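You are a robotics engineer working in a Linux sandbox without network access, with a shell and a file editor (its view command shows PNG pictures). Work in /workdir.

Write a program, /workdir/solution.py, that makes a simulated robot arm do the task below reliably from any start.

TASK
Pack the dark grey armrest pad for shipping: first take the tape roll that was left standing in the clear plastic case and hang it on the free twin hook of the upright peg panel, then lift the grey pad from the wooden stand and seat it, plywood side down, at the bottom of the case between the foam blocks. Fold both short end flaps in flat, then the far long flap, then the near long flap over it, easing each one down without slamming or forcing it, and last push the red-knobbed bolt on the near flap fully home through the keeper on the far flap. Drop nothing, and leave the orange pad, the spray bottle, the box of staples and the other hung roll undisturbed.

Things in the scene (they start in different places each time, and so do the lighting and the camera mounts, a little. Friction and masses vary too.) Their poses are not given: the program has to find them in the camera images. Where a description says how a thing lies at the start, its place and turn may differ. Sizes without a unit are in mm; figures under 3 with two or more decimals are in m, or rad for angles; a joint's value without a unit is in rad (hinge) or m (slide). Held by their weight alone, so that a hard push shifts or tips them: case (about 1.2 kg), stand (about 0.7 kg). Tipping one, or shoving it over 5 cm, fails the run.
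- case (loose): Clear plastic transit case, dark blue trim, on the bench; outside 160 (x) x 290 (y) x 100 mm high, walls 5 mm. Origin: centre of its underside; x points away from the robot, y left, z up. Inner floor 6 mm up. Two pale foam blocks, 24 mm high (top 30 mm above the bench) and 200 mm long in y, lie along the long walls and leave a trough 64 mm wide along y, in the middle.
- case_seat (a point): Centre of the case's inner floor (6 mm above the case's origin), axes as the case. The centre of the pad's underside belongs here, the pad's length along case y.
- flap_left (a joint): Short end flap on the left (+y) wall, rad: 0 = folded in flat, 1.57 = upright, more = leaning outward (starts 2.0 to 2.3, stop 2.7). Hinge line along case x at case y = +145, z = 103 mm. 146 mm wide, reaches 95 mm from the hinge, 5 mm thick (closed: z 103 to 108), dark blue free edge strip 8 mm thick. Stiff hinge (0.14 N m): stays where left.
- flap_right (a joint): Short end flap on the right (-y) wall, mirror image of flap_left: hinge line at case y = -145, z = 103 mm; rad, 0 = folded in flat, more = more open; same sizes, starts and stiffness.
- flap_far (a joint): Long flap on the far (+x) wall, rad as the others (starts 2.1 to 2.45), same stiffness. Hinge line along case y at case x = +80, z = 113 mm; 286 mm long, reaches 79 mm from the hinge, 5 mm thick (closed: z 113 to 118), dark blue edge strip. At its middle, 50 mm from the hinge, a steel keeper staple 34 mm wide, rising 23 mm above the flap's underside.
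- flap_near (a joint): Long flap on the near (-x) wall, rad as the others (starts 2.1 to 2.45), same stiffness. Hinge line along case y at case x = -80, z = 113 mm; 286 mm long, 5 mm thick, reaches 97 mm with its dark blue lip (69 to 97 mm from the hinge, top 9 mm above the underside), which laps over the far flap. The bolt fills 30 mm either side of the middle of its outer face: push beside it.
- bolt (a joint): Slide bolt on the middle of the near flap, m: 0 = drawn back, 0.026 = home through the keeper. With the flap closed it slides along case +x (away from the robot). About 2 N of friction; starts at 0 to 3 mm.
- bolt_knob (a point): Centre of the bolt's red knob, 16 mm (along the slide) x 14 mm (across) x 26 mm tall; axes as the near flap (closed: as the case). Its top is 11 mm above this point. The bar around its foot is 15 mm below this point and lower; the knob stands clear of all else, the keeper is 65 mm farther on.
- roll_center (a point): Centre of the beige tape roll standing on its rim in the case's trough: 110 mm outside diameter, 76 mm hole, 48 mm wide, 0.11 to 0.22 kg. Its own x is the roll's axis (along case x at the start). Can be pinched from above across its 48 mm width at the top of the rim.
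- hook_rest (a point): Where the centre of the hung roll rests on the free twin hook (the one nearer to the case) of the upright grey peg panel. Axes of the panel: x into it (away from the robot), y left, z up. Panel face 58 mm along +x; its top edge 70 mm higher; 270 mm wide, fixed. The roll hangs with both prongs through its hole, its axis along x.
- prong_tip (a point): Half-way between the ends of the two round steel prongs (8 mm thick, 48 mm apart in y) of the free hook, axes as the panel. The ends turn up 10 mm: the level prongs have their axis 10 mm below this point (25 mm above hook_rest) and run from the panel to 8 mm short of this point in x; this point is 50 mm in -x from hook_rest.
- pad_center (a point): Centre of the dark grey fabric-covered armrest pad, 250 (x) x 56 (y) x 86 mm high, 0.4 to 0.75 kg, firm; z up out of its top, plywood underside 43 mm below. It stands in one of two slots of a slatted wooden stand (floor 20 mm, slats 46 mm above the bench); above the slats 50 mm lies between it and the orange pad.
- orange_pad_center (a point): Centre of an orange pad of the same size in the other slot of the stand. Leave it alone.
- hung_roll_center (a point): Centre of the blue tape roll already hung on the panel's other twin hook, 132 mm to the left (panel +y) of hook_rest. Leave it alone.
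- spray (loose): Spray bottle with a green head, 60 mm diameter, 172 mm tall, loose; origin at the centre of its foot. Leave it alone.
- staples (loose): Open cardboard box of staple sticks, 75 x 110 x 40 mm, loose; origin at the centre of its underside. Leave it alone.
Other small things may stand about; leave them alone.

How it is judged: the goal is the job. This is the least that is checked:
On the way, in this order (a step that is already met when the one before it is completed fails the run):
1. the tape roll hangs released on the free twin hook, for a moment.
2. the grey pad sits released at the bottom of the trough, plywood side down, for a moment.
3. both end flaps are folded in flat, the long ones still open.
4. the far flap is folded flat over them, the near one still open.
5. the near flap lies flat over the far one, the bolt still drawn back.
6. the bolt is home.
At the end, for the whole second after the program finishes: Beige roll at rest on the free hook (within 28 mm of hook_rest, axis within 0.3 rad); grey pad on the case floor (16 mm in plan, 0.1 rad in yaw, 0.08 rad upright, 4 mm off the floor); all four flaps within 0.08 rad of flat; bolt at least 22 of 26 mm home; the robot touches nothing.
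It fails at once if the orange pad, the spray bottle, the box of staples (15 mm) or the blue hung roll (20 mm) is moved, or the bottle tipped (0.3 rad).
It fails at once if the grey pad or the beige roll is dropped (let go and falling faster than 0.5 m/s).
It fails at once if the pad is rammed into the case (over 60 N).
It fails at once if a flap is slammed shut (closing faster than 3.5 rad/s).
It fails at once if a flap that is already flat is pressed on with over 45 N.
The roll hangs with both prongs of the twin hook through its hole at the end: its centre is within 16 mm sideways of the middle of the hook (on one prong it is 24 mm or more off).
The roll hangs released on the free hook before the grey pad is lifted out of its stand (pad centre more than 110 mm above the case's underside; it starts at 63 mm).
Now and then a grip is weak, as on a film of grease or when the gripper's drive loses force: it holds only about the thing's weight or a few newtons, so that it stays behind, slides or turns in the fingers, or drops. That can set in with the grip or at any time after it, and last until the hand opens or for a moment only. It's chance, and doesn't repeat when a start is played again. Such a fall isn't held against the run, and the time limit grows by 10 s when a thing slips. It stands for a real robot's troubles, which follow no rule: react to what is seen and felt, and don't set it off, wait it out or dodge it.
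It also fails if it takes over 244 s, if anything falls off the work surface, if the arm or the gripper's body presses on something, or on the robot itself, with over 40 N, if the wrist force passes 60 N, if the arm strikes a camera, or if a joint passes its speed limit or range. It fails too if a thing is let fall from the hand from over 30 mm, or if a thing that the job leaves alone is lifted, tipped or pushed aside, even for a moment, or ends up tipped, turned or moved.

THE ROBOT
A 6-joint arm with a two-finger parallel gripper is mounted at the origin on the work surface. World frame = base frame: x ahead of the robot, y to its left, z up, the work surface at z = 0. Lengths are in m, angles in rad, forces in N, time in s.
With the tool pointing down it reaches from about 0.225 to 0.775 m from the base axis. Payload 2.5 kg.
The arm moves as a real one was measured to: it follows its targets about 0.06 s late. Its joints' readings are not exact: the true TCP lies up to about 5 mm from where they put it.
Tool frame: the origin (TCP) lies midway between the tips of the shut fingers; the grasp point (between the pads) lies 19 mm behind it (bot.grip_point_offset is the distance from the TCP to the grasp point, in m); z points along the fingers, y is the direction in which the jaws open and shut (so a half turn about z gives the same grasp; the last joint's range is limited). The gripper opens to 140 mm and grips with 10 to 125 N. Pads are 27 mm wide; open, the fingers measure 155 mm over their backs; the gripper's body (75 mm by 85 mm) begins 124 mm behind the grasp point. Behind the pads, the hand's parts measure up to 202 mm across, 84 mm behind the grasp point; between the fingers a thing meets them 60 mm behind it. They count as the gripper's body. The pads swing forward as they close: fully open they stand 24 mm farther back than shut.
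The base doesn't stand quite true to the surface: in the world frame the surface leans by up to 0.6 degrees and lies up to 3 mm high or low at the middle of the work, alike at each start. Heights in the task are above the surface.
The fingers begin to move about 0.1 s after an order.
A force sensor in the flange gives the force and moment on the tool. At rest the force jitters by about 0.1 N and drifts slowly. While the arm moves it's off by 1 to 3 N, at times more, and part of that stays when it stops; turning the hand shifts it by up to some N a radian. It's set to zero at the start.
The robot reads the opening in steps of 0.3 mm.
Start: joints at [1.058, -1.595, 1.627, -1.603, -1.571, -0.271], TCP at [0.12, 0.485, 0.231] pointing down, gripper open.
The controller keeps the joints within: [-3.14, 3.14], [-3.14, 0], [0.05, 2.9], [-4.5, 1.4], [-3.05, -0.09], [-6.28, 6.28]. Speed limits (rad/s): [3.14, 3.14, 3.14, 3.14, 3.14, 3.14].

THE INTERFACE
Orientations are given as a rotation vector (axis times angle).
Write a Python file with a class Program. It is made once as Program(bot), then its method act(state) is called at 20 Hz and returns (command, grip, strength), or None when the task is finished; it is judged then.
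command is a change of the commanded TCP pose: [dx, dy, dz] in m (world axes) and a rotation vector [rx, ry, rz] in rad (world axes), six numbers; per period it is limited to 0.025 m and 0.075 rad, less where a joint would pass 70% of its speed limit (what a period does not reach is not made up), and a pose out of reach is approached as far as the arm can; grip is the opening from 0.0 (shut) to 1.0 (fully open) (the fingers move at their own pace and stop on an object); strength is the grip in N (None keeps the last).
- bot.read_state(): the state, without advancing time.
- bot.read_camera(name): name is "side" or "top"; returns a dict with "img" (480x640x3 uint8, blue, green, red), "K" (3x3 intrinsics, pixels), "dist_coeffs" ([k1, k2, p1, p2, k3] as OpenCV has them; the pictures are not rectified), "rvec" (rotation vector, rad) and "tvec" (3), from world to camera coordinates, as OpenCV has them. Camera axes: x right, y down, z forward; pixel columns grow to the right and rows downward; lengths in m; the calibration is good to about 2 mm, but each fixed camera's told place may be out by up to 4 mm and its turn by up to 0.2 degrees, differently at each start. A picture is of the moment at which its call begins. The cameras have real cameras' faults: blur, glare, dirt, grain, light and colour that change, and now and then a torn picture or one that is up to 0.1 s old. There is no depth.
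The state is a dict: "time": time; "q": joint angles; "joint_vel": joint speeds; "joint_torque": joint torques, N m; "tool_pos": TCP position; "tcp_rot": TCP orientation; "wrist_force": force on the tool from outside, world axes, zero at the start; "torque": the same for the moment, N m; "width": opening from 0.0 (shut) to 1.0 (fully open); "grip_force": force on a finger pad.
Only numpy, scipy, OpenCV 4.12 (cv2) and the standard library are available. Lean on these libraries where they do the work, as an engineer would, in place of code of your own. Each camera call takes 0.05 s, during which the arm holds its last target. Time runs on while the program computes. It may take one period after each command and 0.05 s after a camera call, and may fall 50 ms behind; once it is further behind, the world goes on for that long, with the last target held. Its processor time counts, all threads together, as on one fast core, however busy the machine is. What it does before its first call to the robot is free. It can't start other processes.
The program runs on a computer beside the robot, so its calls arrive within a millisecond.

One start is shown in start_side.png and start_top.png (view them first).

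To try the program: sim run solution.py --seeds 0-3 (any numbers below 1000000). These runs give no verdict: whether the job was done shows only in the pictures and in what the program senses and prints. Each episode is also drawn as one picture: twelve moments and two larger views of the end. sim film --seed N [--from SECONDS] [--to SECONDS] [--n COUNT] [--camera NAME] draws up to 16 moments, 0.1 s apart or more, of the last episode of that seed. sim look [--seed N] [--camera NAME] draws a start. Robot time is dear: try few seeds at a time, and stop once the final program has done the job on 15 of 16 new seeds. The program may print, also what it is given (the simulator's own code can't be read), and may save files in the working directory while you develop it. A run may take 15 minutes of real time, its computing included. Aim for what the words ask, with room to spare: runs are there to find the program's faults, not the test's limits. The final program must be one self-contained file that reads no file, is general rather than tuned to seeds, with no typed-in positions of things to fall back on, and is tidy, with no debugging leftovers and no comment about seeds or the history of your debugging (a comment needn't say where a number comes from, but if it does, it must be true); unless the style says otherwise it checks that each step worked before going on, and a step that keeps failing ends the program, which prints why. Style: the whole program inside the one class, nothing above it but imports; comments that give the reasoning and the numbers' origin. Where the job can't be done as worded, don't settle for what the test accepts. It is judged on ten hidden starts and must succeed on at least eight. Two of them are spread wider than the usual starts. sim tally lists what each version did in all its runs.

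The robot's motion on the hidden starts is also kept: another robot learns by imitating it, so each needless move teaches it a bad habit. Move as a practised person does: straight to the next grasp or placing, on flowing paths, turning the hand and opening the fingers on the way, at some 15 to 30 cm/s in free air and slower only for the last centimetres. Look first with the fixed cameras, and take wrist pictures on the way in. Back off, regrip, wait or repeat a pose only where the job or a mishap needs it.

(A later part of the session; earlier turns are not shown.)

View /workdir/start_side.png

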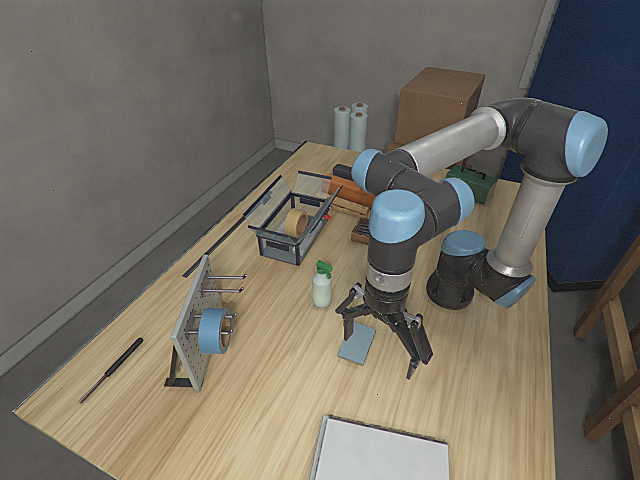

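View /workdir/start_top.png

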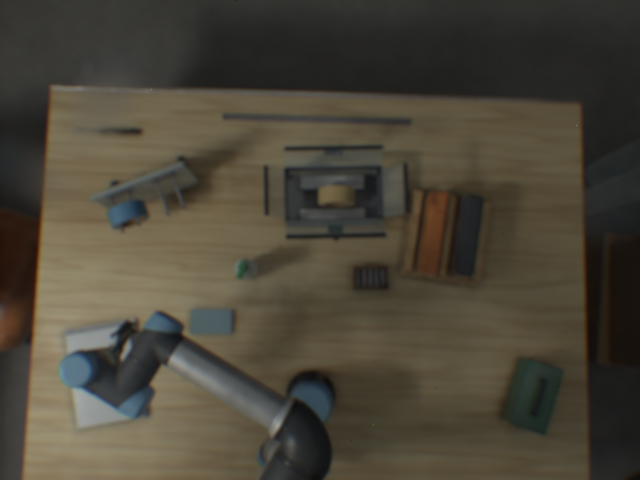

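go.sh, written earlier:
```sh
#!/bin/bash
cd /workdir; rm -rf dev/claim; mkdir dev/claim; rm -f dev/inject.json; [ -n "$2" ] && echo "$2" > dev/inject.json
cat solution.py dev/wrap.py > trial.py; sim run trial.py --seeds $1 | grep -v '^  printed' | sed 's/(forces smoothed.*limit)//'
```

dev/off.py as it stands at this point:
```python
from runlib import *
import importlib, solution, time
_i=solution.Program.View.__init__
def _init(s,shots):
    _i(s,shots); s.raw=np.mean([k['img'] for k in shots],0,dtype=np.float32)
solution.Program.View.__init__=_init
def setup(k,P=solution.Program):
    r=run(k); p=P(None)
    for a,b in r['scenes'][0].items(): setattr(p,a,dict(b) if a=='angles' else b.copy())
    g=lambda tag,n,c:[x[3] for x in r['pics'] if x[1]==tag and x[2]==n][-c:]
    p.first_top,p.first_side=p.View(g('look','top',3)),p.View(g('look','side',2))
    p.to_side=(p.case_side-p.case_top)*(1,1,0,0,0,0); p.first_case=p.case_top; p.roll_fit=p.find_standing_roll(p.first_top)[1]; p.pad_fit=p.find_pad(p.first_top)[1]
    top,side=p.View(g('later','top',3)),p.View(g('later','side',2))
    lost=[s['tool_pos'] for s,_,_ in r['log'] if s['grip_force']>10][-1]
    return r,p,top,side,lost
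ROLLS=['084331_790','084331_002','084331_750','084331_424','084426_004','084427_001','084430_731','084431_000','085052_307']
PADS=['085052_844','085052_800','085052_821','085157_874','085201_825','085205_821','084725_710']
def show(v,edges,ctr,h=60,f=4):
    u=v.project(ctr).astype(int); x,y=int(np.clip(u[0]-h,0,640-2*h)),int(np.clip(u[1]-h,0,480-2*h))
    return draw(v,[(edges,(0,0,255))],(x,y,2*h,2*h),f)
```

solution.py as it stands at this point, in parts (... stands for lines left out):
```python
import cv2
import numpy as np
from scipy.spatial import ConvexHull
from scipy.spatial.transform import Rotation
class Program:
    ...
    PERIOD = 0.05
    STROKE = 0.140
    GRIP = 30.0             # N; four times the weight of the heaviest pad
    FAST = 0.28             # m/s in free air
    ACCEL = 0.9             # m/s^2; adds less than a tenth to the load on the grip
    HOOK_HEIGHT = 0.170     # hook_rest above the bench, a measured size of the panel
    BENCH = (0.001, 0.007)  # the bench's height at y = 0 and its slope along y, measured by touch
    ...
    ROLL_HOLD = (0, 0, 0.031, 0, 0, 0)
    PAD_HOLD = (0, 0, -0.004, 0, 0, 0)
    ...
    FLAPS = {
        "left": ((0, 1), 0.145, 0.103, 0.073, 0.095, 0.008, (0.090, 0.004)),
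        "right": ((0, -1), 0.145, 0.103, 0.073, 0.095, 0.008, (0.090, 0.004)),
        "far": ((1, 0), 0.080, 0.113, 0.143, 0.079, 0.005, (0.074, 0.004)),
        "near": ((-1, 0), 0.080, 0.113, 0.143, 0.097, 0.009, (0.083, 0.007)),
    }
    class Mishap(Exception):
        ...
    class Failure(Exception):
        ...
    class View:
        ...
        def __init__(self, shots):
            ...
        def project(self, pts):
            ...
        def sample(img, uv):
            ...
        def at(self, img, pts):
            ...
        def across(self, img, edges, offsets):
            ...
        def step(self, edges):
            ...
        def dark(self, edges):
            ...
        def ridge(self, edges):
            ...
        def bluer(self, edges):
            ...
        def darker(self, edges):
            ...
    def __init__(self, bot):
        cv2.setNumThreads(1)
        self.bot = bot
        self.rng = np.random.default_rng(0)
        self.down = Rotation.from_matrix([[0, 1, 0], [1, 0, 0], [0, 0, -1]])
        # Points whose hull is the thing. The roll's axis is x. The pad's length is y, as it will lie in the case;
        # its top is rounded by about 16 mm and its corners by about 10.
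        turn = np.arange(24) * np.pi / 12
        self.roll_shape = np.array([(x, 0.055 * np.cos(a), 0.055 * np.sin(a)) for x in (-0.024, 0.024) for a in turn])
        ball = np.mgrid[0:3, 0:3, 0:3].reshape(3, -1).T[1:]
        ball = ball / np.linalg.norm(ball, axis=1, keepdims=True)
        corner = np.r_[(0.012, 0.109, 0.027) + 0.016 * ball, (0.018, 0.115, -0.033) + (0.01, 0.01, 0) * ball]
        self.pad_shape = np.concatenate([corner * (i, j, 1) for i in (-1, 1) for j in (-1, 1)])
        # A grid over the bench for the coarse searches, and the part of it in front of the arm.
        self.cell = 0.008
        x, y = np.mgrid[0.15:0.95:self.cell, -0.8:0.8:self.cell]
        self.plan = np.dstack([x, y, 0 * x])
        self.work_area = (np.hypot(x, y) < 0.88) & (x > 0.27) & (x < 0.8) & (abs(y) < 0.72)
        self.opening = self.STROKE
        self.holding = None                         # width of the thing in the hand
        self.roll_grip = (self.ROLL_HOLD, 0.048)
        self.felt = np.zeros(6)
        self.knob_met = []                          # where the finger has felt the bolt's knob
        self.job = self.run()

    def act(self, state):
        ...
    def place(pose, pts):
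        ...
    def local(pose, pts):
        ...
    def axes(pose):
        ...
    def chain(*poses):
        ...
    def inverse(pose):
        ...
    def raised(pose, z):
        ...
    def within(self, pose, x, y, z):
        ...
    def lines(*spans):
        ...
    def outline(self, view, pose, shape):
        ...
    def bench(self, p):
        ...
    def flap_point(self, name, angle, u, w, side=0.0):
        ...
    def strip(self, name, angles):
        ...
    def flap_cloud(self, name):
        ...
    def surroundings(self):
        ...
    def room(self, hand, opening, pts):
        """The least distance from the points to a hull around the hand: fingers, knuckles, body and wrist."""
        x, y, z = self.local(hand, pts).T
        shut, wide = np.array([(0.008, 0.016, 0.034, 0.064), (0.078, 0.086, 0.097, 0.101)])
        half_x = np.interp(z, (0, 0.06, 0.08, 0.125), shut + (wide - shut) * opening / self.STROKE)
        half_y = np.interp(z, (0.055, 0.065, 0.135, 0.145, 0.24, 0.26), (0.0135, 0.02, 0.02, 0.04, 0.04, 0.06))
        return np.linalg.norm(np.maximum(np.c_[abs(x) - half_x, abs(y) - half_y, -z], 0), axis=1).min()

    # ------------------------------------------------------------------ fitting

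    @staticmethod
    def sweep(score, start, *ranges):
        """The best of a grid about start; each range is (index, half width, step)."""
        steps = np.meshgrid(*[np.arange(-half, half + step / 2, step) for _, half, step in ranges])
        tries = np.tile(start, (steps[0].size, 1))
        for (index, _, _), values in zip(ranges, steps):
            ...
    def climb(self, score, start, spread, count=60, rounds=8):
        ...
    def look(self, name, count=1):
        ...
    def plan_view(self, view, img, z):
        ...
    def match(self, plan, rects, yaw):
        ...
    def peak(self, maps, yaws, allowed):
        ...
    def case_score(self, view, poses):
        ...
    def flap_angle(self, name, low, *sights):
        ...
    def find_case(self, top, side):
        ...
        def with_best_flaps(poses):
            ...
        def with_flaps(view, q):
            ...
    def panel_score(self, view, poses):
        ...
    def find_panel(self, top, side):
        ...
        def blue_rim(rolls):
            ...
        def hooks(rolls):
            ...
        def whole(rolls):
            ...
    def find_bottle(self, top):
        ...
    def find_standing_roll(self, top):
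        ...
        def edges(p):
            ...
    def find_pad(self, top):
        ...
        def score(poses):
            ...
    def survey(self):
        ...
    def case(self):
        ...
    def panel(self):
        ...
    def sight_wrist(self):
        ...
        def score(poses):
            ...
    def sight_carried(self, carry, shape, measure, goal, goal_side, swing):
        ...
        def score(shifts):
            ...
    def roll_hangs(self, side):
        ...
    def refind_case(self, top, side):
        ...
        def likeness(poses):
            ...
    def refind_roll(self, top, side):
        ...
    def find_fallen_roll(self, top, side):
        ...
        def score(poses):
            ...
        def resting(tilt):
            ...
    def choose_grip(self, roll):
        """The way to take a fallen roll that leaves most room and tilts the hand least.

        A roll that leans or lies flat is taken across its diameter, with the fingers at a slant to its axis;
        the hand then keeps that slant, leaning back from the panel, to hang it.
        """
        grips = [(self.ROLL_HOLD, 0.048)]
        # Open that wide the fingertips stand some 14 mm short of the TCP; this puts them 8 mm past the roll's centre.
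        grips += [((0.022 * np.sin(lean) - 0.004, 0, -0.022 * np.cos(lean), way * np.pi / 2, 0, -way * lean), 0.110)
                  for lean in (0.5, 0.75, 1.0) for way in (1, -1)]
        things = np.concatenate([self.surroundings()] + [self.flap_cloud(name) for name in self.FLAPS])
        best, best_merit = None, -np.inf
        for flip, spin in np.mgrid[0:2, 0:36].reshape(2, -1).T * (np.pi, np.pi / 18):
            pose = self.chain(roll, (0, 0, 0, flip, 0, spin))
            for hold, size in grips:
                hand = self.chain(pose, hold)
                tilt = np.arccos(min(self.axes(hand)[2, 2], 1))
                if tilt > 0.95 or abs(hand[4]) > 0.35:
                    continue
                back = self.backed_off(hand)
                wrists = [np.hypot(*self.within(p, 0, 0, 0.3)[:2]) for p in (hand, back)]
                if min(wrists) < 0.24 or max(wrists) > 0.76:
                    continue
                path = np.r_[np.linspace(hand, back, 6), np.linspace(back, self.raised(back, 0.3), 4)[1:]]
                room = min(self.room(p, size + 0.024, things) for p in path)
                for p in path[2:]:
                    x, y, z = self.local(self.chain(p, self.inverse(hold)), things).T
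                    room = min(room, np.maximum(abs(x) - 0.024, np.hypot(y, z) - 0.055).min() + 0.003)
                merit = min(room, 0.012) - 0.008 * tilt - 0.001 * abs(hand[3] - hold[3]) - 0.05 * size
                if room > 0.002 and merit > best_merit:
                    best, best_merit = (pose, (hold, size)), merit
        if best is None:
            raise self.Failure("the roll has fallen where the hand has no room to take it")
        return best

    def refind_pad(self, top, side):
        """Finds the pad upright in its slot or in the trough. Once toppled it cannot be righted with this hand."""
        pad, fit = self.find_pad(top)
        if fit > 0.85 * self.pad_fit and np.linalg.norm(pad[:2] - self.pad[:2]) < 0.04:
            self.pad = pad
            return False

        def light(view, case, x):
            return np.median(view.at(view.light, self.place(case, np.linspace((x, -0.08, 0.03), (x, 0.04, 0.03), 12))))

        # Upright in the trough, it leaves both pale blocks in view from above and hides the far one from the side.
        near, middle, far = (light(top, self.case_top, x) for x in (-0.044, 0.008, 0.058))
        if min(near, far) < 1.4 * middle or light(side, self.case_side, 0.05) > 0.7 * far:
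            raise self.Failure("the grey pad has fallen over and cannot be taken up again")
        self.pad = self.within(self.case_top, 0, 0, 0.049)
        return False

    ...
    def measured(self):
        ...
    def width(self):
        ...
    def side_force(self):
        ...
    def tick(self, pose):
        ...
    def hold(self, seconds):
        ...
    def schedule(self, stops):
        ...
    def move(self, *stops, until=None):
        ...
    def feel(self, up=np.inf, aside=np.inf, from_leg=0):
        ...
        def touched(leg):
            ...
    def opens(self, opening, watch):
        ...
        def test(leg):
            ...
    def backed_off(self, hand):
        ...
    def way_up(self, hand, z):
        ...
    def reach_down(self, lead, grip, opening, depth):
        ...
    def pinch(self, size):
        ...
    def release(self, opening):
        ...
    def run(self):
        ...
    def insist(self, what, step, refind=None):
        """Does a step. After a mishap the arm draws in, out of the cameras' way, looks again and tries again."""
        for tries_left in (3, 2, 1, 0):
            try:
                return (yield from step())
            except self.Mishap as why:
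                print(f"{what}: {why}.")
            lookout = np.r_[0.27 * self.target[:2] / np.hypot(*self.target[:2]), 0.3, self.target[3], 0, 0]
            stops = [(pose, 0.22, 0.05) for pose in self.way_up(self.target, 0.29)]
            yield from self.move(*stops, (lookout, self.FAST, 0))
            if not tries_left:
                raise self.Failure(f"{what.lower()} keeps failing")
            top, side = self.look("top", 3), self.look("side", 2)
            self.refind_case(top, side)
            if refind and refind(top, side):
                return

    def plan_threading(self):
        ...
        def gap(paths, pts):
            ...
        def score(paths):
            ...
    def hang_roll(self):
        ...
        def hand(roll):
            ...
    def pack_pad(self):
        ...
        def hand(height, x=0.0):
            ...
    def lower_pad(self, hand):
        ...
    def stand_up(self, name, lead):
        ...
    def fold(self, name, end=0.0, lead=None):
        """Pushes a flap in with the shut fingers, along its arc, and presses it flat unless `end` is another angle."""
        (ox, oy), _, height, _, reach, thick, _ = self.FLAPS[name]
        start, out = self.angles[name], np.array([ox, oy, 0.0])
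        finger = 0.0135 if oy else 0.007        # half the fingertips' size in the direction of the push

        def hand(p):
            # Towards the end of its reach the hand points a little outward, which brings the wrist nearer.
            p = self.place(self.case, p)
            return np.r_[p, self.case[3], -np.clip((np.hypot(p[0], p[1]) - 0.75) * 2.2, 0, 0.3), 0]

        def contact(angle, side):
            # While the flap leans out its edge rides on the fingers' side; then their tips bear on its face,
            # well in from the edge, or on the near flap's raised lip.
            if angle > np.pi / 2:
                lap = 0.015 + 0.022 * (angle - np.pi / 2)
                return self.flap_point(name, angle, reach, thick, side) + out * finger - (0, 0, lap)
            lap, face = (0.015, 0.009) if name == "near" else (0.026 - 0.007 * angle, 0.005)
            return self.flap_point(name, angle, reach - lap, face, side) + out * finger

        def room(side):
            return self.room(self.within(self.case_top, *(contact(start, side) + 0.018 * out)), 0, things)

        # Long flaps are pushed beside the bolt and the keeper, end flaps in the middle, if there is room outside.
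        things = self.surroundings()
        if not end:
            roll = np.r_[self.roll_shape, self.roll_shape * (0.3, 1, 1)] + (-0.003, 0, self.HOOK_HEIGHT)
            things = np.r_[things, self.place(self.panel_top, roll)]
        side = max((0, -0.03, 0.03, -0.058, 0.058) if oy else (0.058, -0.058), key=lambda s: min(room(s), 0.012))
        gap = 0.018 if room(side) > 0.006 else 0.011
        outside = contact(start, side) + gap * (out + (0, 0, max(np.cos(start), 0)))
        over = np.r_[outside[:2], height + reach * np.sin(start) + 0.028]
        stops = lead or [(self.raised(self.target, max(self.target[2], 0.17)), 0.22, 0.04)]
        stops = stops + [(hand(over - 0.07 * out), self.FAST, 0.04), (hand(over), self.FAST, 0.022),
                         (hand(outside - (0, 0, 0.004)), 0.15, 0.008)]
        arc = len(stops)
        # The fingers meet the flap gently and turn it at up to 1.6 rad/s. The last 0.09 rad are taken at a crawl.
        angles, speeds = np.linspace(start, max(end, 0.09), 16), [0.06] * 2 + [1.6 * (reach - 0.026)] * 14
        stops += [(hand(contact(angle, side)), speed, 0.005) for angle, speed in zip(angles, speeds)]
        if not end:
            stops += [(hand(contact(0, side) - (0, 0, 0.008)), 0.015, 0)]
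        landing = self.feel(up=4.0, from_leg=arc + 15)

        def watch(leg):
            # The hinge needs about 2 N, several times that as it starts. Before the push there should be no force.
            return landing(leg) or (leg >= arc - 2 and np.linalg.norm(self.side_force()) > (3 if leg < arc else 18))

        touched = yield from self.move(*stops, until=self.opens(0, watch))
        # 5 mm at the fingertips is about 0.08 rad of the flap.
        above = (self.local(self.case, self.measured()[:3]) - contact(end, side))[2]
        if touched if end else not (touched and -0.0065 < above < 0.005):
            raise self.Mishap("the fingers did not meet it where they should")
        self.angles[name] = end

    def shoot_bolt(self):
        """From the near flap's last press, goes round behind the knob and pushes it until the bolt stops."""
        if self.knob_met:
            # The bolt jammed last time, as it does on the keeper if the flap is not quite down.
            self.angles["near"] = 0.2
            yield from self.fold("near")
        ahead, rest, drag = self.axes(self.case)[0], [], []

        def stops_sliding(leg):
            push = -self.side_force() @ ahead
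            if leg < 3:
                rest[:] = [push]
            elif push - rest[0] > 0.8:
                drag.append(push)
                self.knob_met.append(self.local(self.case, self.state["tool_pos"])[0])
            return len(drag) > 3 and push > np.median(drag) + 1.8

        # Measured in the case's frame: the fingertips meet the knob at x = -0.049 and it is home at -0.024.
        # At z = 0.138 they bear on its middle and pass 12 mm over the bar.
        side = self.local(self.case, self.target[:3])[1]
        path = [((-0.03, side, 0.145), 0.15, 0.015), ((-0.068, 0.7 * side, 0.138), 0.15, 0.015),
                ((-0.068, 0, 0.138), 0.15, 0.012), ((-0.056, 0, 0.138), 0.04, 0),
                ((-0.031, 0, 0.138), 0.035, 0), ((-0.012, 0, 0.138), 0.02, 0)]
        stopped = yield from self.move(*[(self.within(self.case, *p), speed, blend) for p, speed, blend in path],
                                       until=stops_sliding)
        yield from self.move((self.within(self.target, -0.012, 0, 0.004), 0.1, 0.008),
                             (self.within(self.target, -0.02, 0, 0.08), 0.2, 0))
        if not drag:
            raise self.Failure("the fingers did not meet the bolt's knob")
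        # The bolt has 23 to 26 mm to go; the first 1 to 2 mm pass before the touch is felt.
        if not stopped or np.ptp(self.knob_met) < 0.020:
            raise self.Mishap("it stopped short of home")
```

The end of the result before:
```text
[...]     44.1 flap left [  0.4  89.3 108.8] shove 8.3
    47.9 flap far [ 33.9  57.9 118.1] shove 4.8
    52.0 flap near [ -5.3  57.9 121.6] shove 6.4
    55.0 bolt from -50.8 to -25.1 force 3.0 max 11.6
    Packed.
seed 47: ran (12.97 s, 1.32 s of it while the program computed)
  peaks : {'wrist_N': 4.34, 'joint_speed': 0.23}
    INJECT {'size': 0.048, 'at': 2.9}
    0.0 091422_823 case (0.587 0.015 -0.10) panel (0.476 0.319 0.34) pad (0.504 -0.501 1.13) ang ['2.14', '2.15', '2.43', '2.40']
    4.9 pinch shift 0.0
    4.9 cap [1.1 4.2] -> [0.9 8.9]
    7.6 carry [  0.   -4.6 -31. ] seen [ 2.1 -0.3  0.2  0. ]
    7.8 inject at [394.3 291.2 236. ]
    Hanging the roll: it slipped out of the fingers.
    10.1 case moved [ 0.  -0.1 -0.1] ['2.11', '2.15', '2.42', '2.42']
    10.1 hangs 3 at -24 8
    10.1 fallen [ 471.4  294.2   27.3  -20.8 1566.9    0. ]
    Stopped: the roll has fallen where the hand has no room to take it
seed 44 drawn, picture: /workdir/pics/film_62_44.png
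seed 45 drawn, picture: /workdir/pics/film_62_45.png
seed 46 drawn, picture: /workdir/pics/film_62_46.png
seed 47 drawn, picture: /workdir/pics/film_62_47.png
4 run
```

```bash
cd /workdir/dev && cat > t31.py <<'E'
from off import *
L=[]
for k in ['091423_484','091423_113','091422_823']:
    r=run(k); p=solution.Program(None); s=r['scenes'][-1]
    for n in ('top','side'):
        v=p.View([[x[3] for x in r['pics'] if x[2]==n][-1]])
        c=s['case_top'][:3]+(0,0,.06) if k!='091422_823' else s['panel_top'][:3]+(0,0,.08)
        L.append(show(v,np.zeros((0,3)),c,70,4))
cv2.imwrite('/tmp/a.png',grid(L,3))
table(run('091423_885'),28,28.7)
table(run('091423_885'),8.3,9.3)
table(run('091423_484'),24.5,26,2)
table(run('091423_113'),18.5,19.2)
E
python3 t31.py
```

View /tmp/a.png

```text
28.04 [573.3 146.2 211.8] [ -0.3   7.  -11.1] w -0.0/0 gf 0 [-1.1 -0.3 -0. ] [ 0.14  0.03 -0.  ]
28.09 [573.3 150.3 207.6] [ -0.3   3.5 -14.9] w -0.0/0 gf 0 [-1.1  0.4  1.3] [ 0.12  0.01 -0.01]
28.14 [573.2 152.9 201.6] [ -0.2   1.  -16.4] w -0.0/0 gf 0 [-1.1  1.1  1.7] [0.14 0.01 0.  ]
28.19 [573.1 153.9 194. ] [ -0.2  -0.  -16.3] w -0.0/0 gf 0 [-0.4 -0.4  0.5] [ 0.08  0.01 -0.01]
28.24 [573.  154.  186.2] [ -0.   -0.2 -16. ] w -0.0/0 gf 0 [0.2 2.  0.4] [0.01 0.   0.01]
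28.29 [573.  154.  178.7] [ -0.   -0.1 -15.3] w -0.0/0 gf 0 [ 1.  -0.   0.7] [ 0.04 -0.    0.01]
28.34 [573.  154.  171.3] [  0.   -0.7 -12.6] w -0.0/0 gf 0 [-0.9  0.8  1.3] [0.16 0.01 0.01]
28.39 [572.9 153.8 164.5] [ 0.1 -2.6 -8.1] w -0.0/0 gf 1 [ 0.6 -0.1  0.4] [ 0.41 -0.   -0.01]
28.44 [572.8 153.5 159.5] [0. 0. 0.] w -0.0/0 gf 3 [-0.5  4.6  5.3] [ 1.86  0.11 -0.02]
28.49 [572.9 152.9 157.6] [-0.   0.6  3.1] w -0.0/0 gf 3 [0.6 3.5 4. ] [ 1.48 -0.2  -0.02]
28.54 [572.7 153.3 158.7] [0.2 0.2 5.3] w -0.0/0 gf 0 [-0.5  0.2  0.8] [ 0.08  0.01 -0.01]
28.59 [572.7 153.5 160.6] [ 0.1 -0.   9. ] w 0.0/0 gf 0 [-0.7  0.2 -0.6] [0.01 0.01 0.  ]
28.64 [572.6 153.5 163.7] [ 0.2 -0.  13.7] w 0.0/0 gf 0 [ 0.2 -1.3 -1.3] [-0.01  0.01 -0.01]
28.69 [572.5 153.5 168.9] [ 0.3 -0.  18.6] w 0.0/0 gf 0 [-1.6 -0.1 -2. ] [-0.02  0.02  0.01]
8.39 [341.4 348.6 236.4] [ 2.4 -3.3 -0. ] w 46.6/0 gf 30 [-0.6 -0.1 -0.2] [0.08 0.05 0.01]
8.44 [342.  347.8 236.4] [ 4.4 -5.4 -0.2] w 46.6/0 gf 30 [-0.5  1.  -0.5] [0.15 0.1  0.01]
8.49 [343.6 345.6 236.3] [ 6.2 -5.2 -0.3] w 46.6/0 gf 30 [ 1.2 -0.3  0.2] [ 0.07  0.09 -0.  ]
8.54 [346.1 342.9 236.1] [ 7.6 -2.9 -0.2] w 46.6/0 gf 30 [-1.6 -0.   0.4] [-0.07  0.08  0.  ]
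8.59 [349.3 340.9 236. ] [ 8.2 -0.1 -0. ] w 46.6/0 gf 30 [-1.7 -1.5 -1.3] [-0.14  0.05  0.01]
8.64 [353.1 340.2 235.9] [ 8.2  1.6 -0. ] w 46.6/0 gf 30 [-1.2 -2.  -0.5] [-0.12 -0.    0.01]
8.69 [357.  340.7 235.9] [ 8.2  2.1 -0.1] w 46.6/0 gf 30 [-0.1 -1.2 -0.8] [-0.05 -0.02  0.01]
8.74 [360.5 341.5 235.7] [0. 0. 0.] w 46.6/0 gf 30 [-9.4 -2.1 -2.4] [-0.13  2.23  0.15]
8.79 [362.1 342.4 235.3] [-1.1 -0.1  0.5] w 46.6/0 gf 31 [-7.7  4.1 -2.6] [1.9 2.2 0.2]
8.84 [361.1 342.2 235.3] [0.1 1.8 0.6] w 46.6/0 gf 31 [-3.3 -1.9 -0.9] [-0.07  0.69  0.07]
8.89 [360.7 342.4 235.6] [-1.3  1.9  0.4] w 46.6/0 gf 31 [-3.2 -2.2 -0.9] [-0.2   0.71  0.06]
8.94 [360.6 343.6 235.7] [-4.6 -0.1  0.2] w 46.6/0 gf 31 [ 0.5 -0.4 -0.5] [ 0.08 -0.18  0.  ]
8.99 [359.3 344.  235.7] [-6.9 -1.5  0.2] w 46.6/0 gf 31 [ 1.   0.2 -1. ] [ 0.1  -0.18 -0.  ]
9.04 [356.4 343.5 235.7] [-7.5 -1.9  0.3] w 46.6/0 gf 31 [-0.  -0.2 -0.9] [ 0.04 -0.08  0.  ]
9.09 [352.9 342.7 235.7] [-7.6 -2.   0.2] w 46.6/0 gf 31 [ 0.3 -0.3 -0.3] [ 0.01 -0.01 -0.01]
9.14 [349.2 341.7 235.8] [-6.8 -1.8  0.2] w 46.6/0 gf 31 [-1.   0.2 -1.1] [ 0. -0. -0.]
9.19 [345.7 340.8 235.8] [-4.2 -1.1  0.1] w 46.6/0 gf 31 [-0.2 -0.1  0.2] [-0.01  0.06  0.  ]
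9.24 [343.  340.1 235.9] [-1.5 -0.4  0.1] w 46.6/0 gf 31 [-1.6 -1.7 -0.9] [-0.03  0.16  0.01]
9.29 [341.7 339.8 236. ] [ 0.3  0.9 -0.3] w 46.6/0 gf 31 [-0.8 -1.4 -0.7] [-0.02  0.12  0.  ]
24.59 [607.4 103.  112.5] [  0.1  -0.  -15.9] w 86.0/86 gf 0 [ 0.8 -0.9 -2.1] [-0.02  0.   -0.  ]
24.69 [607.1 103.   97.4] [ 0.3 -0.  -8.2] w 86.0/86 gf 0 [ 0.6 -0.  -0.4] [-0.01  0.04  0.01]
24.79 [607.3 103.   89.4] [ 0.1 -0.  -7.1] w 86.0/86 gf 0 [ 0.2 -0.8  0.7] [-0.01  0.03  0.01]
24.89 [607.5 102.9  82.6] [ 0.   0.  -7.3] w 86.0/86 gf 0 [-0.9 -0.1  1.8] [-0.01  0.04  0.  ]
24.99 [607.5 103.   75.7] [ 0.  -0.  -7.4] w 86.0/86 gf 0 [-0.9 -0.5  1.2] [-0.01  0.03  0.01]
25.09 [607.5 103.   68.8] [ 0.  -0.  -7.4] w 86.0/86 gf 0 [-0.6 -0.7 -1. ] [-0.02  0.01  0.02]
25.19 [608.6 102.9  62.8] [0. 0. 0.] w 86.0/86 gf 5 [ 4.1  0.9 12.3] [ 0.15 -2.03  0.02]
25.29 [609.3 102.9  62.6] [-0.6  0.   4.6] w 86.0/86 gf 1 [ 2.2 -0.4  0.7] [ 0.07 -1.02  0.02]
25.39 [608.5 102.9  67. ] [ 0.2  0.  13.4] w 86.0/86 gf 0 [-0.5  0.3 -0.8] [-0.01  0.04  0.  ]
25.49 [608.3 102.9  79.3] [ 0.4 -0.  21.8] w 86.0/86 gf 0 [-0.7 -0.4 -2.3] [-0.02  0.    0.02]
25.59 [608.5 102.9  99.5] [ 0.1  0.  23.4] w 86.0/86 gf 0 [-1.1  0.9 -0.5] [-0.01  0.02  0.  ]
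25.69 [608.7 102.9 121.5] [-0.   0.  23.2] w 86.0/86 gf 0 [-0.1 -0.5 -1.3] [-0.02  0.01  0.02]
25.79 [608.7 102.9 143.3] [-0.1 -0.  23.1] w 86.0/86 gf 0 [-1.  -1.8 -0.9] [-0.01  0.01  0.03]
25.89 [608.7 102.9 165.1] [-0.1  0.  23.1] w 86.0/86 gf 0 [-0.6  0.   1.4] [-0.02  0.02  0.02]
25.99 [608.7 102.9 186.9] [-0.1 -0.  23.1] w 86.0/86 gf 0 [0.9 0.7 1.1] [-0.01  0.02  0.02]
18.52 [537.4 110.6 205.2] [  0.4  -0.  -14. ] w 55.3/0 gf 31 [-1.1  1.2 -7.3] [-0.09 -0.07 -0.01]
18.57 [537.2 110.6 197.2] [ 0.5 -0.  -9.3] w 55.3/0 gf 31 [ 0.9 -0.6 -6.4] [-0.08 -0.02 -0.01]
18.62 [537.1 110.6 191.3] [ 0.6 -0.  -4.5] w 55.3/0 gf 31 [-0.3  0.3 -6.9] [-0.08 -0.02  0.01]
18.68 [537.1 110.6 187.7] [ 0.7 -0.  -0.9] w 55.3/0 gf 31 [-0.2  0.4 -8. ] [-0.1  -0.03 -0.04]
18.73 [537.3 110.6 186.5] [ 0.4 -0.  -0.9] w 57.0/0 gf 0 [-0.5  0.8 -0.2] [-0.01 -0.04 -0.03]
18.82 [537.7 110.6 186.5] [ 0.   0.  -4.2] w 47.1/0 gf 0 [-1.1  0.9  0.9] [-0.02 -0.   -0.02]
18.88 [537.8 110.6 185.4] [-0.1  0.  -7.4] w 34.5/0 gf 0 [-0.6  0.8  1.2] [-0.01  0.03 -0.02]
18.93 [538.  110.6 182.7] [-0.2  0.  -7.4] w 22.2/0 gf 0 [-0.6  0.   0.4] [-0.02  0.01 -0.01]
18.98 [537.8 110.6 178.9] [-0.1  0.  -5. ] w 9.6/0 gf 0 [-0.4  1.  -1.5] [-0.02  0.02 -0.02]
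19.02 [537.6 110.6 175.8] [ 0.1 -0.  -0.8] w 0.5/0 gf 0 [-0.5  0.1 -0.4] [-0.01  0.04 -0.01]
19.07 [537.6 110.6 174.3] [0.2 0.  4. ] w 0.0/0 gf 0 [-0.3  0.9 -1.2] [-0.02  0.02 -0.04]
19.12 [537.4 110.6 174.9] [ 0.3 -0.   8.8] w 0.0/0 gf 0 [-0.9  1.5 -0.8] [-0.02  0.01 -0.04]
19.18 [537.4 110.6 177.8] [ 0.3  0.  13.5] w 0.0/0 gf 0 [-0.1  0.6 -0.8] [-0.03 -0.01 -0.01]
```

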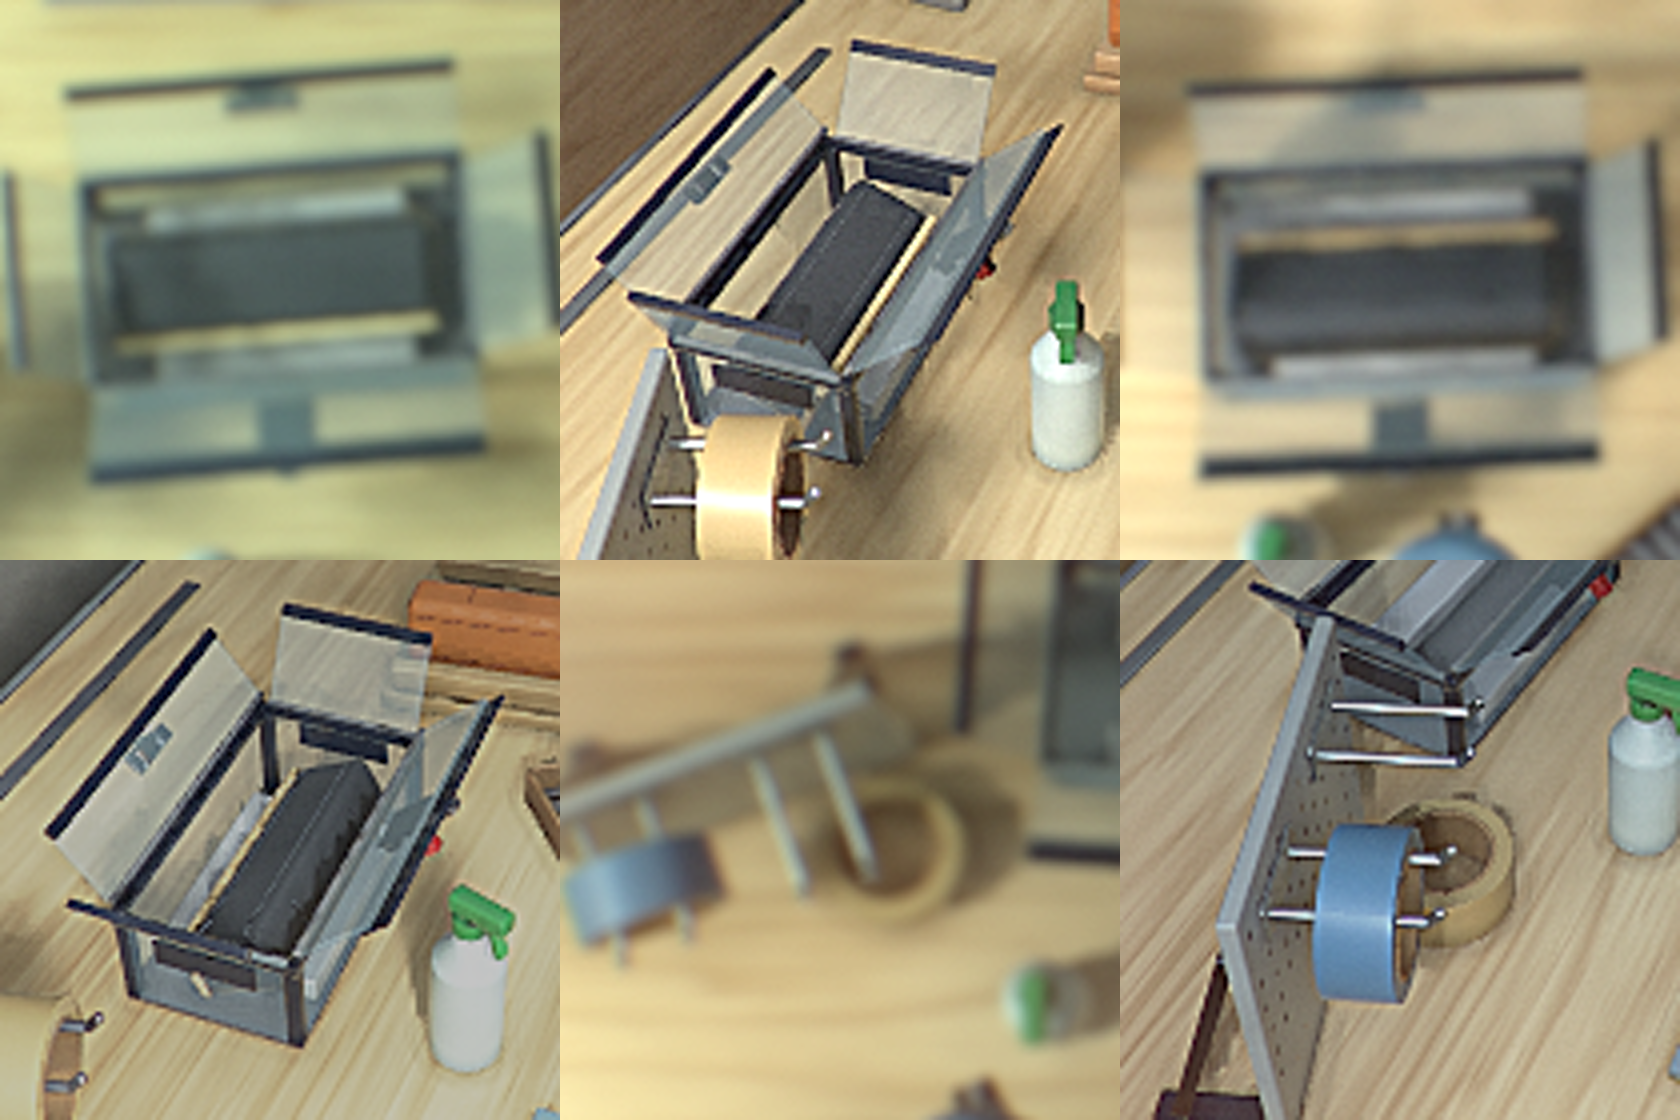

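```bash
cd /workdir && python3 - <<'E'
s=open('solution.py').read()
def rep(a,b):
    global s
    assert s.count(a)==1,(s.count(a),a); s=s.replace(a,b)
a=s.index("        def light(view, case, x):"); b=s.index('            raise self.Failure("the grey pad has fallen over')
s=s[:a]+'''        def along(view, img, case, x):
            return np.median(view.at(img, self.place(case, np.linspace((x, -0.08, 0.03), (x, 0.04, 0.03), 12))))

        # Upright in the trough, it shows no plywood, leaves both pale blocks in view from above
        # and hides the far one from the side.
        blue = [along(top, top.blue, self.case_top, x) for x in np.arange(-0.052, 0.06, 0.004)]
        near, middle, far = (along(top, top.light, self.case_top, x) for x in (-0.044, 0.008, 0.058))
        hidden = along(side, side.light, self.case_side, 0.05) < 0.7 * far
        if min(blue) < 0.4 * np.median(blue) or min(near, far) < 1.4 * middle or not hidden:
'''+s[b:]
rep('''        for tries_left in (3, 2, 1, 0):
''','''        for self.mishaps in range(4):
''')
rep('''            if not tries_left:
''','''            if self.mishaps == 3:
''')
rep('''        gap = 0.018 if room(side) > 0.006 else 0.011
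''','''        # The fingers come down well outside its edge: nearer if it is cramped there, further after a miss.
        gap = 0.018 + np.clip(room(side) - 0.006, -0.007, 0.006 * self.mishaps)
''')
rep('''        if self.knob_met:
            # The bolt''','''        if self.mishaps:
            # The bolt''')
rep('''        self.felt = np.zeros(6)
''','''        self.mishaps = 0                            # in the present step
        self.felt = np.zeros(6)
''')
rep('''        for self.mishaps in range(4):
            try:
                return (yield from step())
            except self.Mishap as why:
                print(f"{what}: {why}.")
''','''        self.mishaps = 0
        while True:
            try:
                return (yield from step())
            except self.Mishap as why:
                print(f"{what}: {why}.")
                self.mishaps += 1
''')
rep("if self.mishaps == 3:","if self.mishaps == 4:")
open('solution.py','w').write(s)
E
dev/go.sh 29,31 '[{"size":0.048,"at":2.6}]'; dev/go.sh 48,49 '[{"size":0.056,"at":4.45},{"size":0.056,"at":4.7}]'
```

```text
seed 29: stopped at 14.89 s: the arm or the gripper's body pressed on something with over 40 N (arm forearm on spray_c3) (14.89 s, 0.92 s of it while the program computed)
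  peaks : {'wrist_N': 8.42, 'joint_speed': 0.49}
    INJECT {'size': 0.048, 'at': 2.6}
    0.0 091714_958 case (0.549 -0.025 -0.05) panel (0.595 0.344 0.29) pad (0.468 -0.454 1.30) ang ['2.13', '1.94', '2.38', '2.13']
    4.8 pinch shift 1.6
    4.8 cap [-1.3  1.8] -> [-4.2  4.4]
    7.4 inject at [507.6 317.7 247.1]
    7.6 carry [  0.   -2.5 -31. ] seen [-0.1  0.1 -1.   0. ]
    Hanging the roll: it slipped out of the fingers.
    10.0 case moved [-0.  -0.1 -0.2] ['2.11', '1.93', '2.38', '2.14']
    10.0 hangs 4 at -24 -8
    10.0 fallen [ 587.4  336.8   27.6 -133.7 1567.     0. ]
    10.0 hold [  11.     0.   -16.1 1570.8    0.  -750. ] hand [  603.5   337.5    16.6 -1530.     -0.7   824.5]
seed 31: ran (12.73 s, 0.98 s of it while the program computed)
  peaks : {'wrist_N': 2.51, 'joint_speed': 0.25}
    INJECT {'size': 0.048, 'at': 2.6}
    0.0 091715_171 case (0.562 0.014 -0.01) panel (0.589 0.325 0.40) pad (0.554 -0.418 1.57) ang ['2.18', '2.14', '2.26', '2.18']
    4.8 pinch shift -3.4
    4.8 cap [1.4 5.7] -> [2.6 5.4]
    7.4 carry [  0.    0.3 -31. ] seen [-1.3  0.9 -0.2  0. ]
    7.5 inject at [501.8 288.8 236. ]
    Hanging the roll: it slipped out of the fingers.
    10.1 case moved [-0.1 -0.1  0. ] ['2.17', '2.14', '2.26', '2.20']
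    10.1 hangs 3 at -24 2
    10.1 fallen [ 591.3  329.6   36.3  110.3 1399.7    0. ]
    Stopped: the roll has fallen where the hand has no room to take it
seed 29 drawn, picture: /workdir/pics/film_64_29.png
seed 31 drawn, picture: /workdir/pics/film_64_31.png
2 run
seed 48: ran (42.22 s, 0.17 s of it while the program computed)
  peaks : {'wrist_N': 23.93, 'joint_speed': 0.37}
    INJECT {'size': 0.056, 'at': 4.7}
    0.0 091820_129 case (0.585 -0.087 0.04) panel (0.420 0.396 0.13) pad (0.540 -0.472 1.64) ang ['2.13', '1.97', '2.29', '2.30']
    4.8 pinch shift -1.6
    4.8 cap [-2.5  1. ] -> [-0.2 -0.1]
    7.9 carry [ -0.    1.2 -31. ] seen [ 0.6 -1.   1.9  0. ]
    9.8 release roll [ -3.4  -0.  200.3] [-4.1 -1.4 13. ]
    10.0 hangs 37 at 0 -4
    16.0 pinch shift 0.0
    16.0 cap [-0.6 -0.1] -> [0.7 0.4]
    19.5 carry [-0.   1.3  4. ] seen [ 4.2 -1.1  4.9 -7.6]
    20.7 inject at [582.3 -87.   66.9]
    Seating the pad: it stands on the foam.
    21.5 release pad [ 1.7 -1.5 64.4] [2.4 1.9 8.4]
    25.6 flap right [  0.2 -89.2 108.1] shove 4.0
    29.8 flap left [  0.3  89.2 107.8] shove 4.6
    33.7 flap far [ 34.   57.9 118.2] shove 5.2
    37.8 flap near [ -5.3  57.9 121.8] shove 9.9
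    40.8 bolt from -49.1 to -23.9 force 2.9 max 8.9
    Packed.
seed 49: ran (44.66 s, 0.16 s of it while the program computed)
  peaks : {'wrist_N': 22.28, 'joint_speed': 0.42}
    INJECT {'size': 0.056, 'at': 4.45}
    0.0 091820_812 case (0.625 -0.104 0.03) panel (0.428 0.440 0.29) pad (0.520 -0.380 1.46) ang ['2.17', '2.12', '2.20', '2.34']
    5.2 pinch shift 0.0
    5.2 cap [-2.   2.8] -> [-2.5  3.3]
    8.9 carry [  0.   -0.5 -31. ] seen [-0.5 -2.8  0.3  0. ]
    10.9 release roll [ -2.4   3.1 199.8] [-2.9 -4.5 13.1]
    11.1 hangs 42 at -2 0
    15.8 flap right [   0.  -178.7  178.4] shove 3.0
    19.6 pinch shift 1.2
    19.6 cap [-2.2  3.3] -> [-2.9  3.7]
    22.8 carry [-0.  -0.8  4. ] seen [ 0.2 -1.7  2.1  4.1]
    24.1 inject at [ 624.9 -103.9   63.3]
    24.3 release pad [-0.3  0.8 53. ] [0.8 0.1 4.6]
    28.2 flap right [  0.3 -89.2 108.9] shove 4.0
    32.4 flap left [  0.3  89.2 108.6] shove 4.5
    36.1 flap far [ 34.   57.9 119. ] shove 5.5
    40.2 flap near [ -5.5  58.  122.7] shove 10.1
    43.3 bolt from -48.9 to -22.9 force 2.9 max 11.6
    Packed.
seed 48 drawn, picture: /workdir/pics/film_66_48.png
seed 49 drawn, picture: /workdir/pics/film_66_49.png
2 run
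```

View /workdir/pics/film_64_29.png

View /workdir/pics/film_66_48.png

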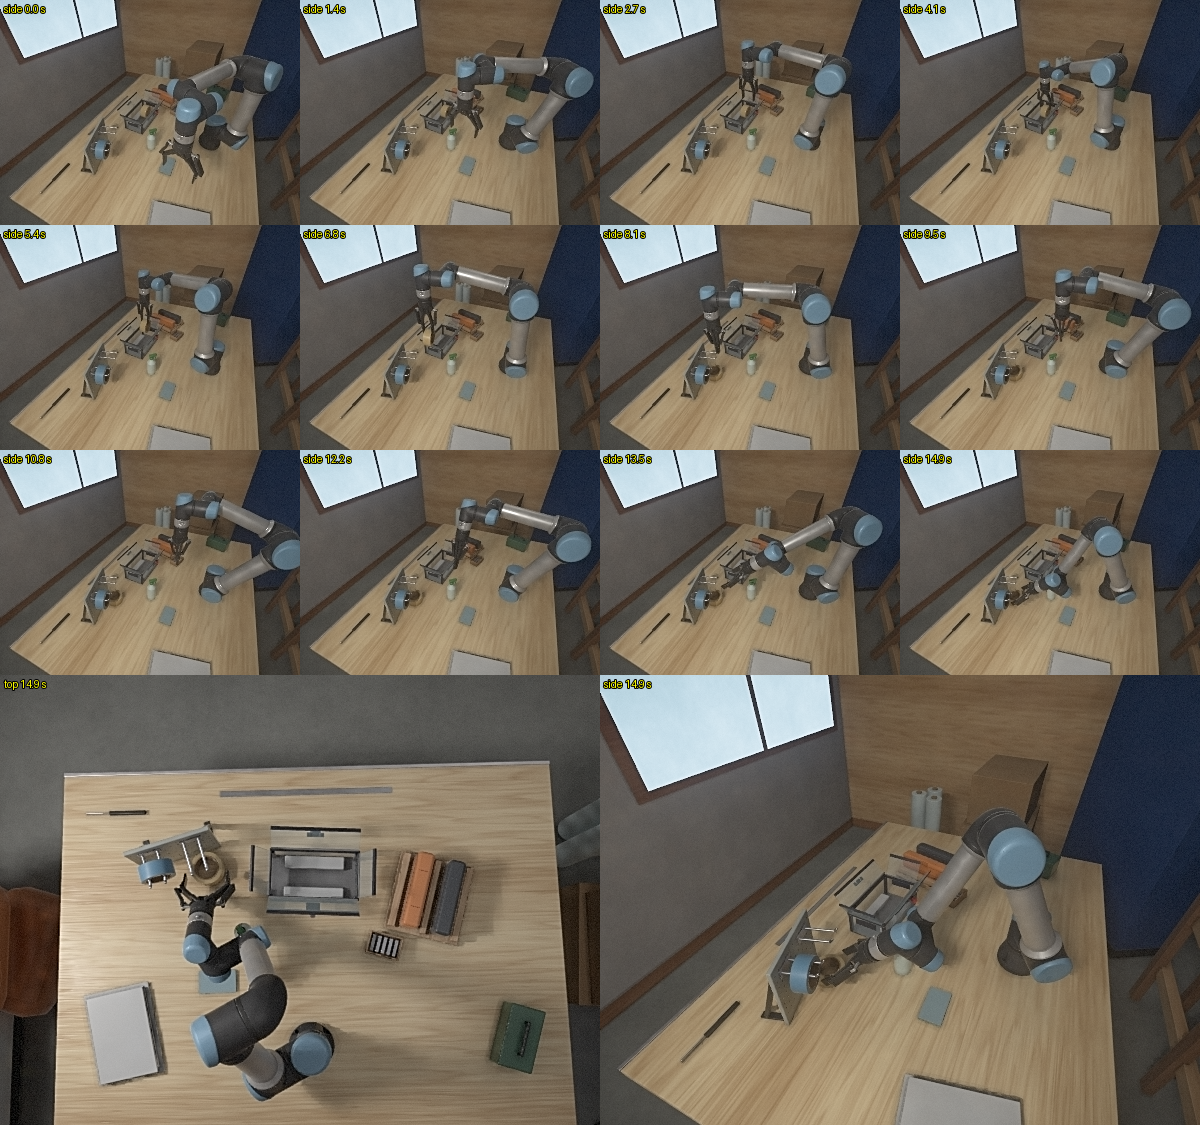

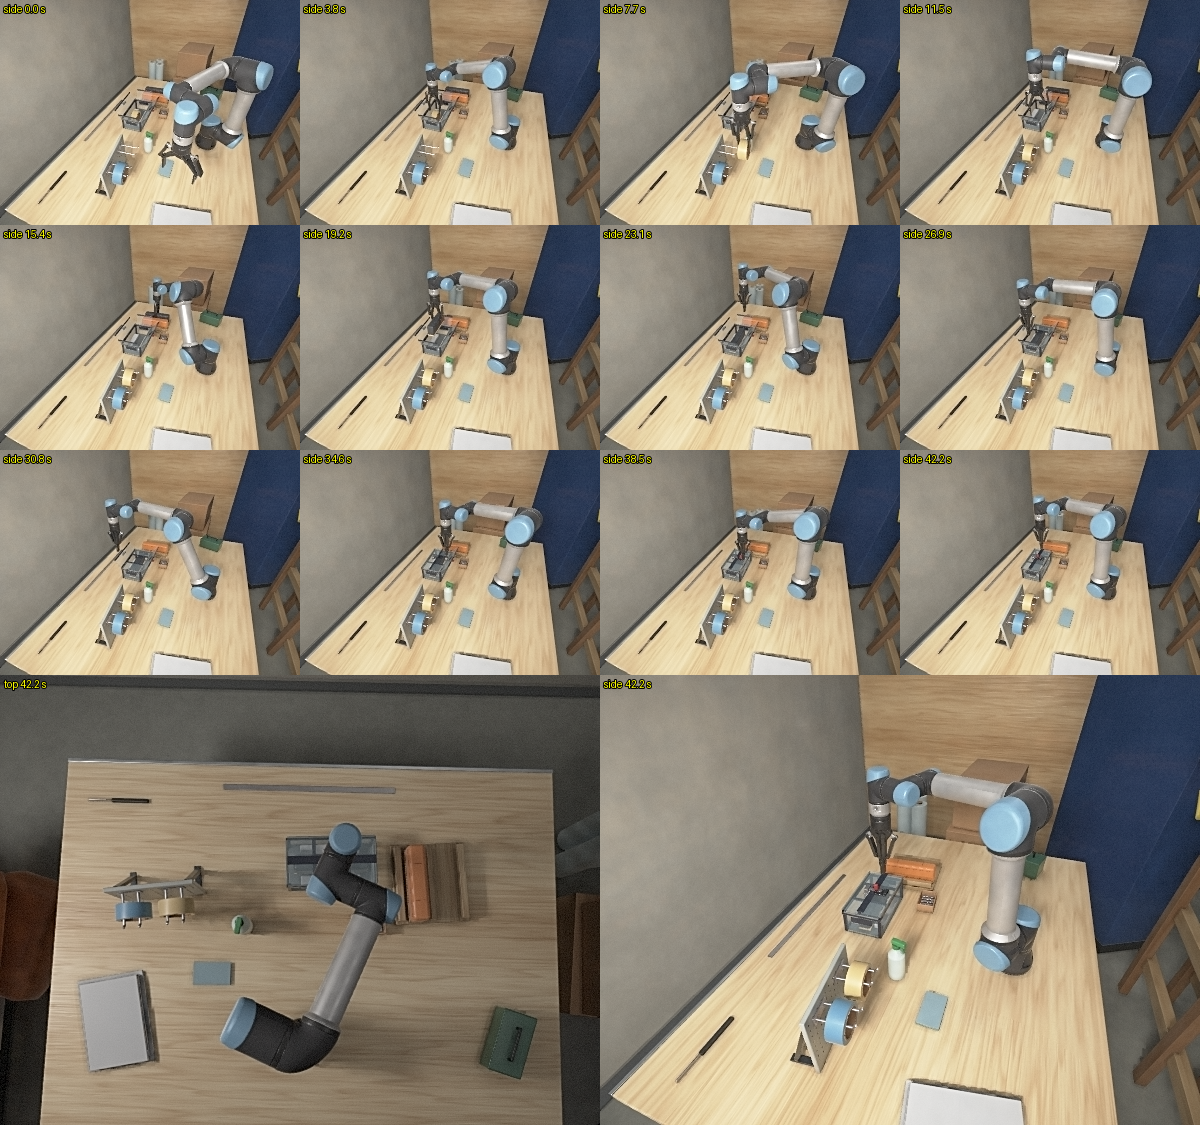

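```bash
cd /workdir && python3 - <<'E'
s=open('solution.py').read()
def rep(a,b):
    global s
    assert s.count(a)==1,(s.count(a),a); s=s.replace(a,b)
rep('''    # ------------------------------------------------------------------ fitting
''','''    def wrist_room(self, hand, pts):
        """The least distance from the points to the forearm's end, which comes low when the hand tilts outward.

        It is taken as a drum 120 mm thick lying across the arm's plane, 0.1 m behind the wrist; the wrist is 0.33 m
        above the TCP and 0.133 m to the left of that plane. Negative if the wrist is out of the arm's reach.
        """
        wrist = self.place(hand, (0, 0, 0.33))
        radius = np.hypot(*wrist[:2])
        if not 0.24 < radius < 0.76:
            return -1.0
        heading = np.arctan2(wrist[1], wrist[0]) - np.arcsin(0.133 / radius)
        left = np.array([-np.sin(heading), np.cos(heading), 0])
        forward = np.cross(left, self.axes(hand)[2])
        offsets = pts - (wrist - 0.1 * forward / np.linalg.norm(forward))
        return np.linalg.norm(offsets - np.outer(np.clip(offsets @ left, -0.16, 0.02), left), axis=1).min() - 0.06

    # ------------------------------------------------------------------ fitting
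''')
rep('''                wrists = [np.hypot(*self.within(p, 0, 0, 0.3)[:2]) for p in (hand, back)]
                if min(wrists) < 0.24 or max(wrists) > 0.76:
                    continue
''','')
rep('''                room = min(self.room(p, size + 0.024, things) for p in path)
                for p in path[2:]:
''','''                room = min(min(self.room(p, size + 0.024, things), self.wrist_room(p, things) - 0.01) for p in path)
                for p in path[2:]:      # the roll needs room too, once it is off what it lay against
''')
open('solution.py','w').write(s)
E
cd dev; cat > t32.py <<'E'
from off import *
for k in ['084426_004','084427_001','084431_000','091422_823','091715_171','084331_002','084331_750','084430_731','084331_424','091034_426']:
    r,p,top,side,lost=setup(k); p.refind_case(top,side); t=time.process_time()
    roll,ok=p.find_fallen_roll(top,side)
    if k=='084427_001': print('  wrist room in the failed try',p.wrist_room(np.array([.6035,.3375,.0166,-1.53,0,.8245]),p.surroundings()))
    try: pose,(hold,size)=p.choose_grip(roll); print(k,ok,np.round(hold,2),p.chain(pose,hold),time.process_time()-t)
    except p.Failure as e: print(k,ok,e)
E
python3 t32.py
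```

```text
084426_004 True the roll has fallen where the hand has no room to take it
  wrist room in the failed try -0.0559208216563907
084427_001 True the roll has fallen where the hand has no room to take it
084431_000 True the roll has fallen where the hand has no room to take it
091422_823 True the roll has fallen where the hand has no room to take it
091715_171 True the roll has fallen where the hand has no room to take it
084331_002 True [ 0.01  0.   -0.01  1.57  0.   -1.  ] [ 0.594 -0.004  0.042  1.34   0.    -0.045] 2.4551989059999997
084331_750 True [ 0.01  0.   -0.02 -1.57  0.    0.75] [ 0.588 -0.088  0.044  1.42   0.     0.034] 2.116804119000001
084430_731 True [ 0.01  0.   -0.01  1.57  0.   -1.  ] [0.634 0.086 0.038 1.77  0.    0.08 ] 3.1905586180000043
084331_424 True [ 0.01  0.   -0.02 -1.57  0.    0.5 ] [ 0.494  0.436  0.041 -1.914  0.     0.528] 1.7562438819999997
091034_426 True [ 0.01  0.   -0.02  1.57  0.   -0.5 ] [ 0.288  0.337  0.043  2.593 -0.    -0.113] 1.5415429820000028
```

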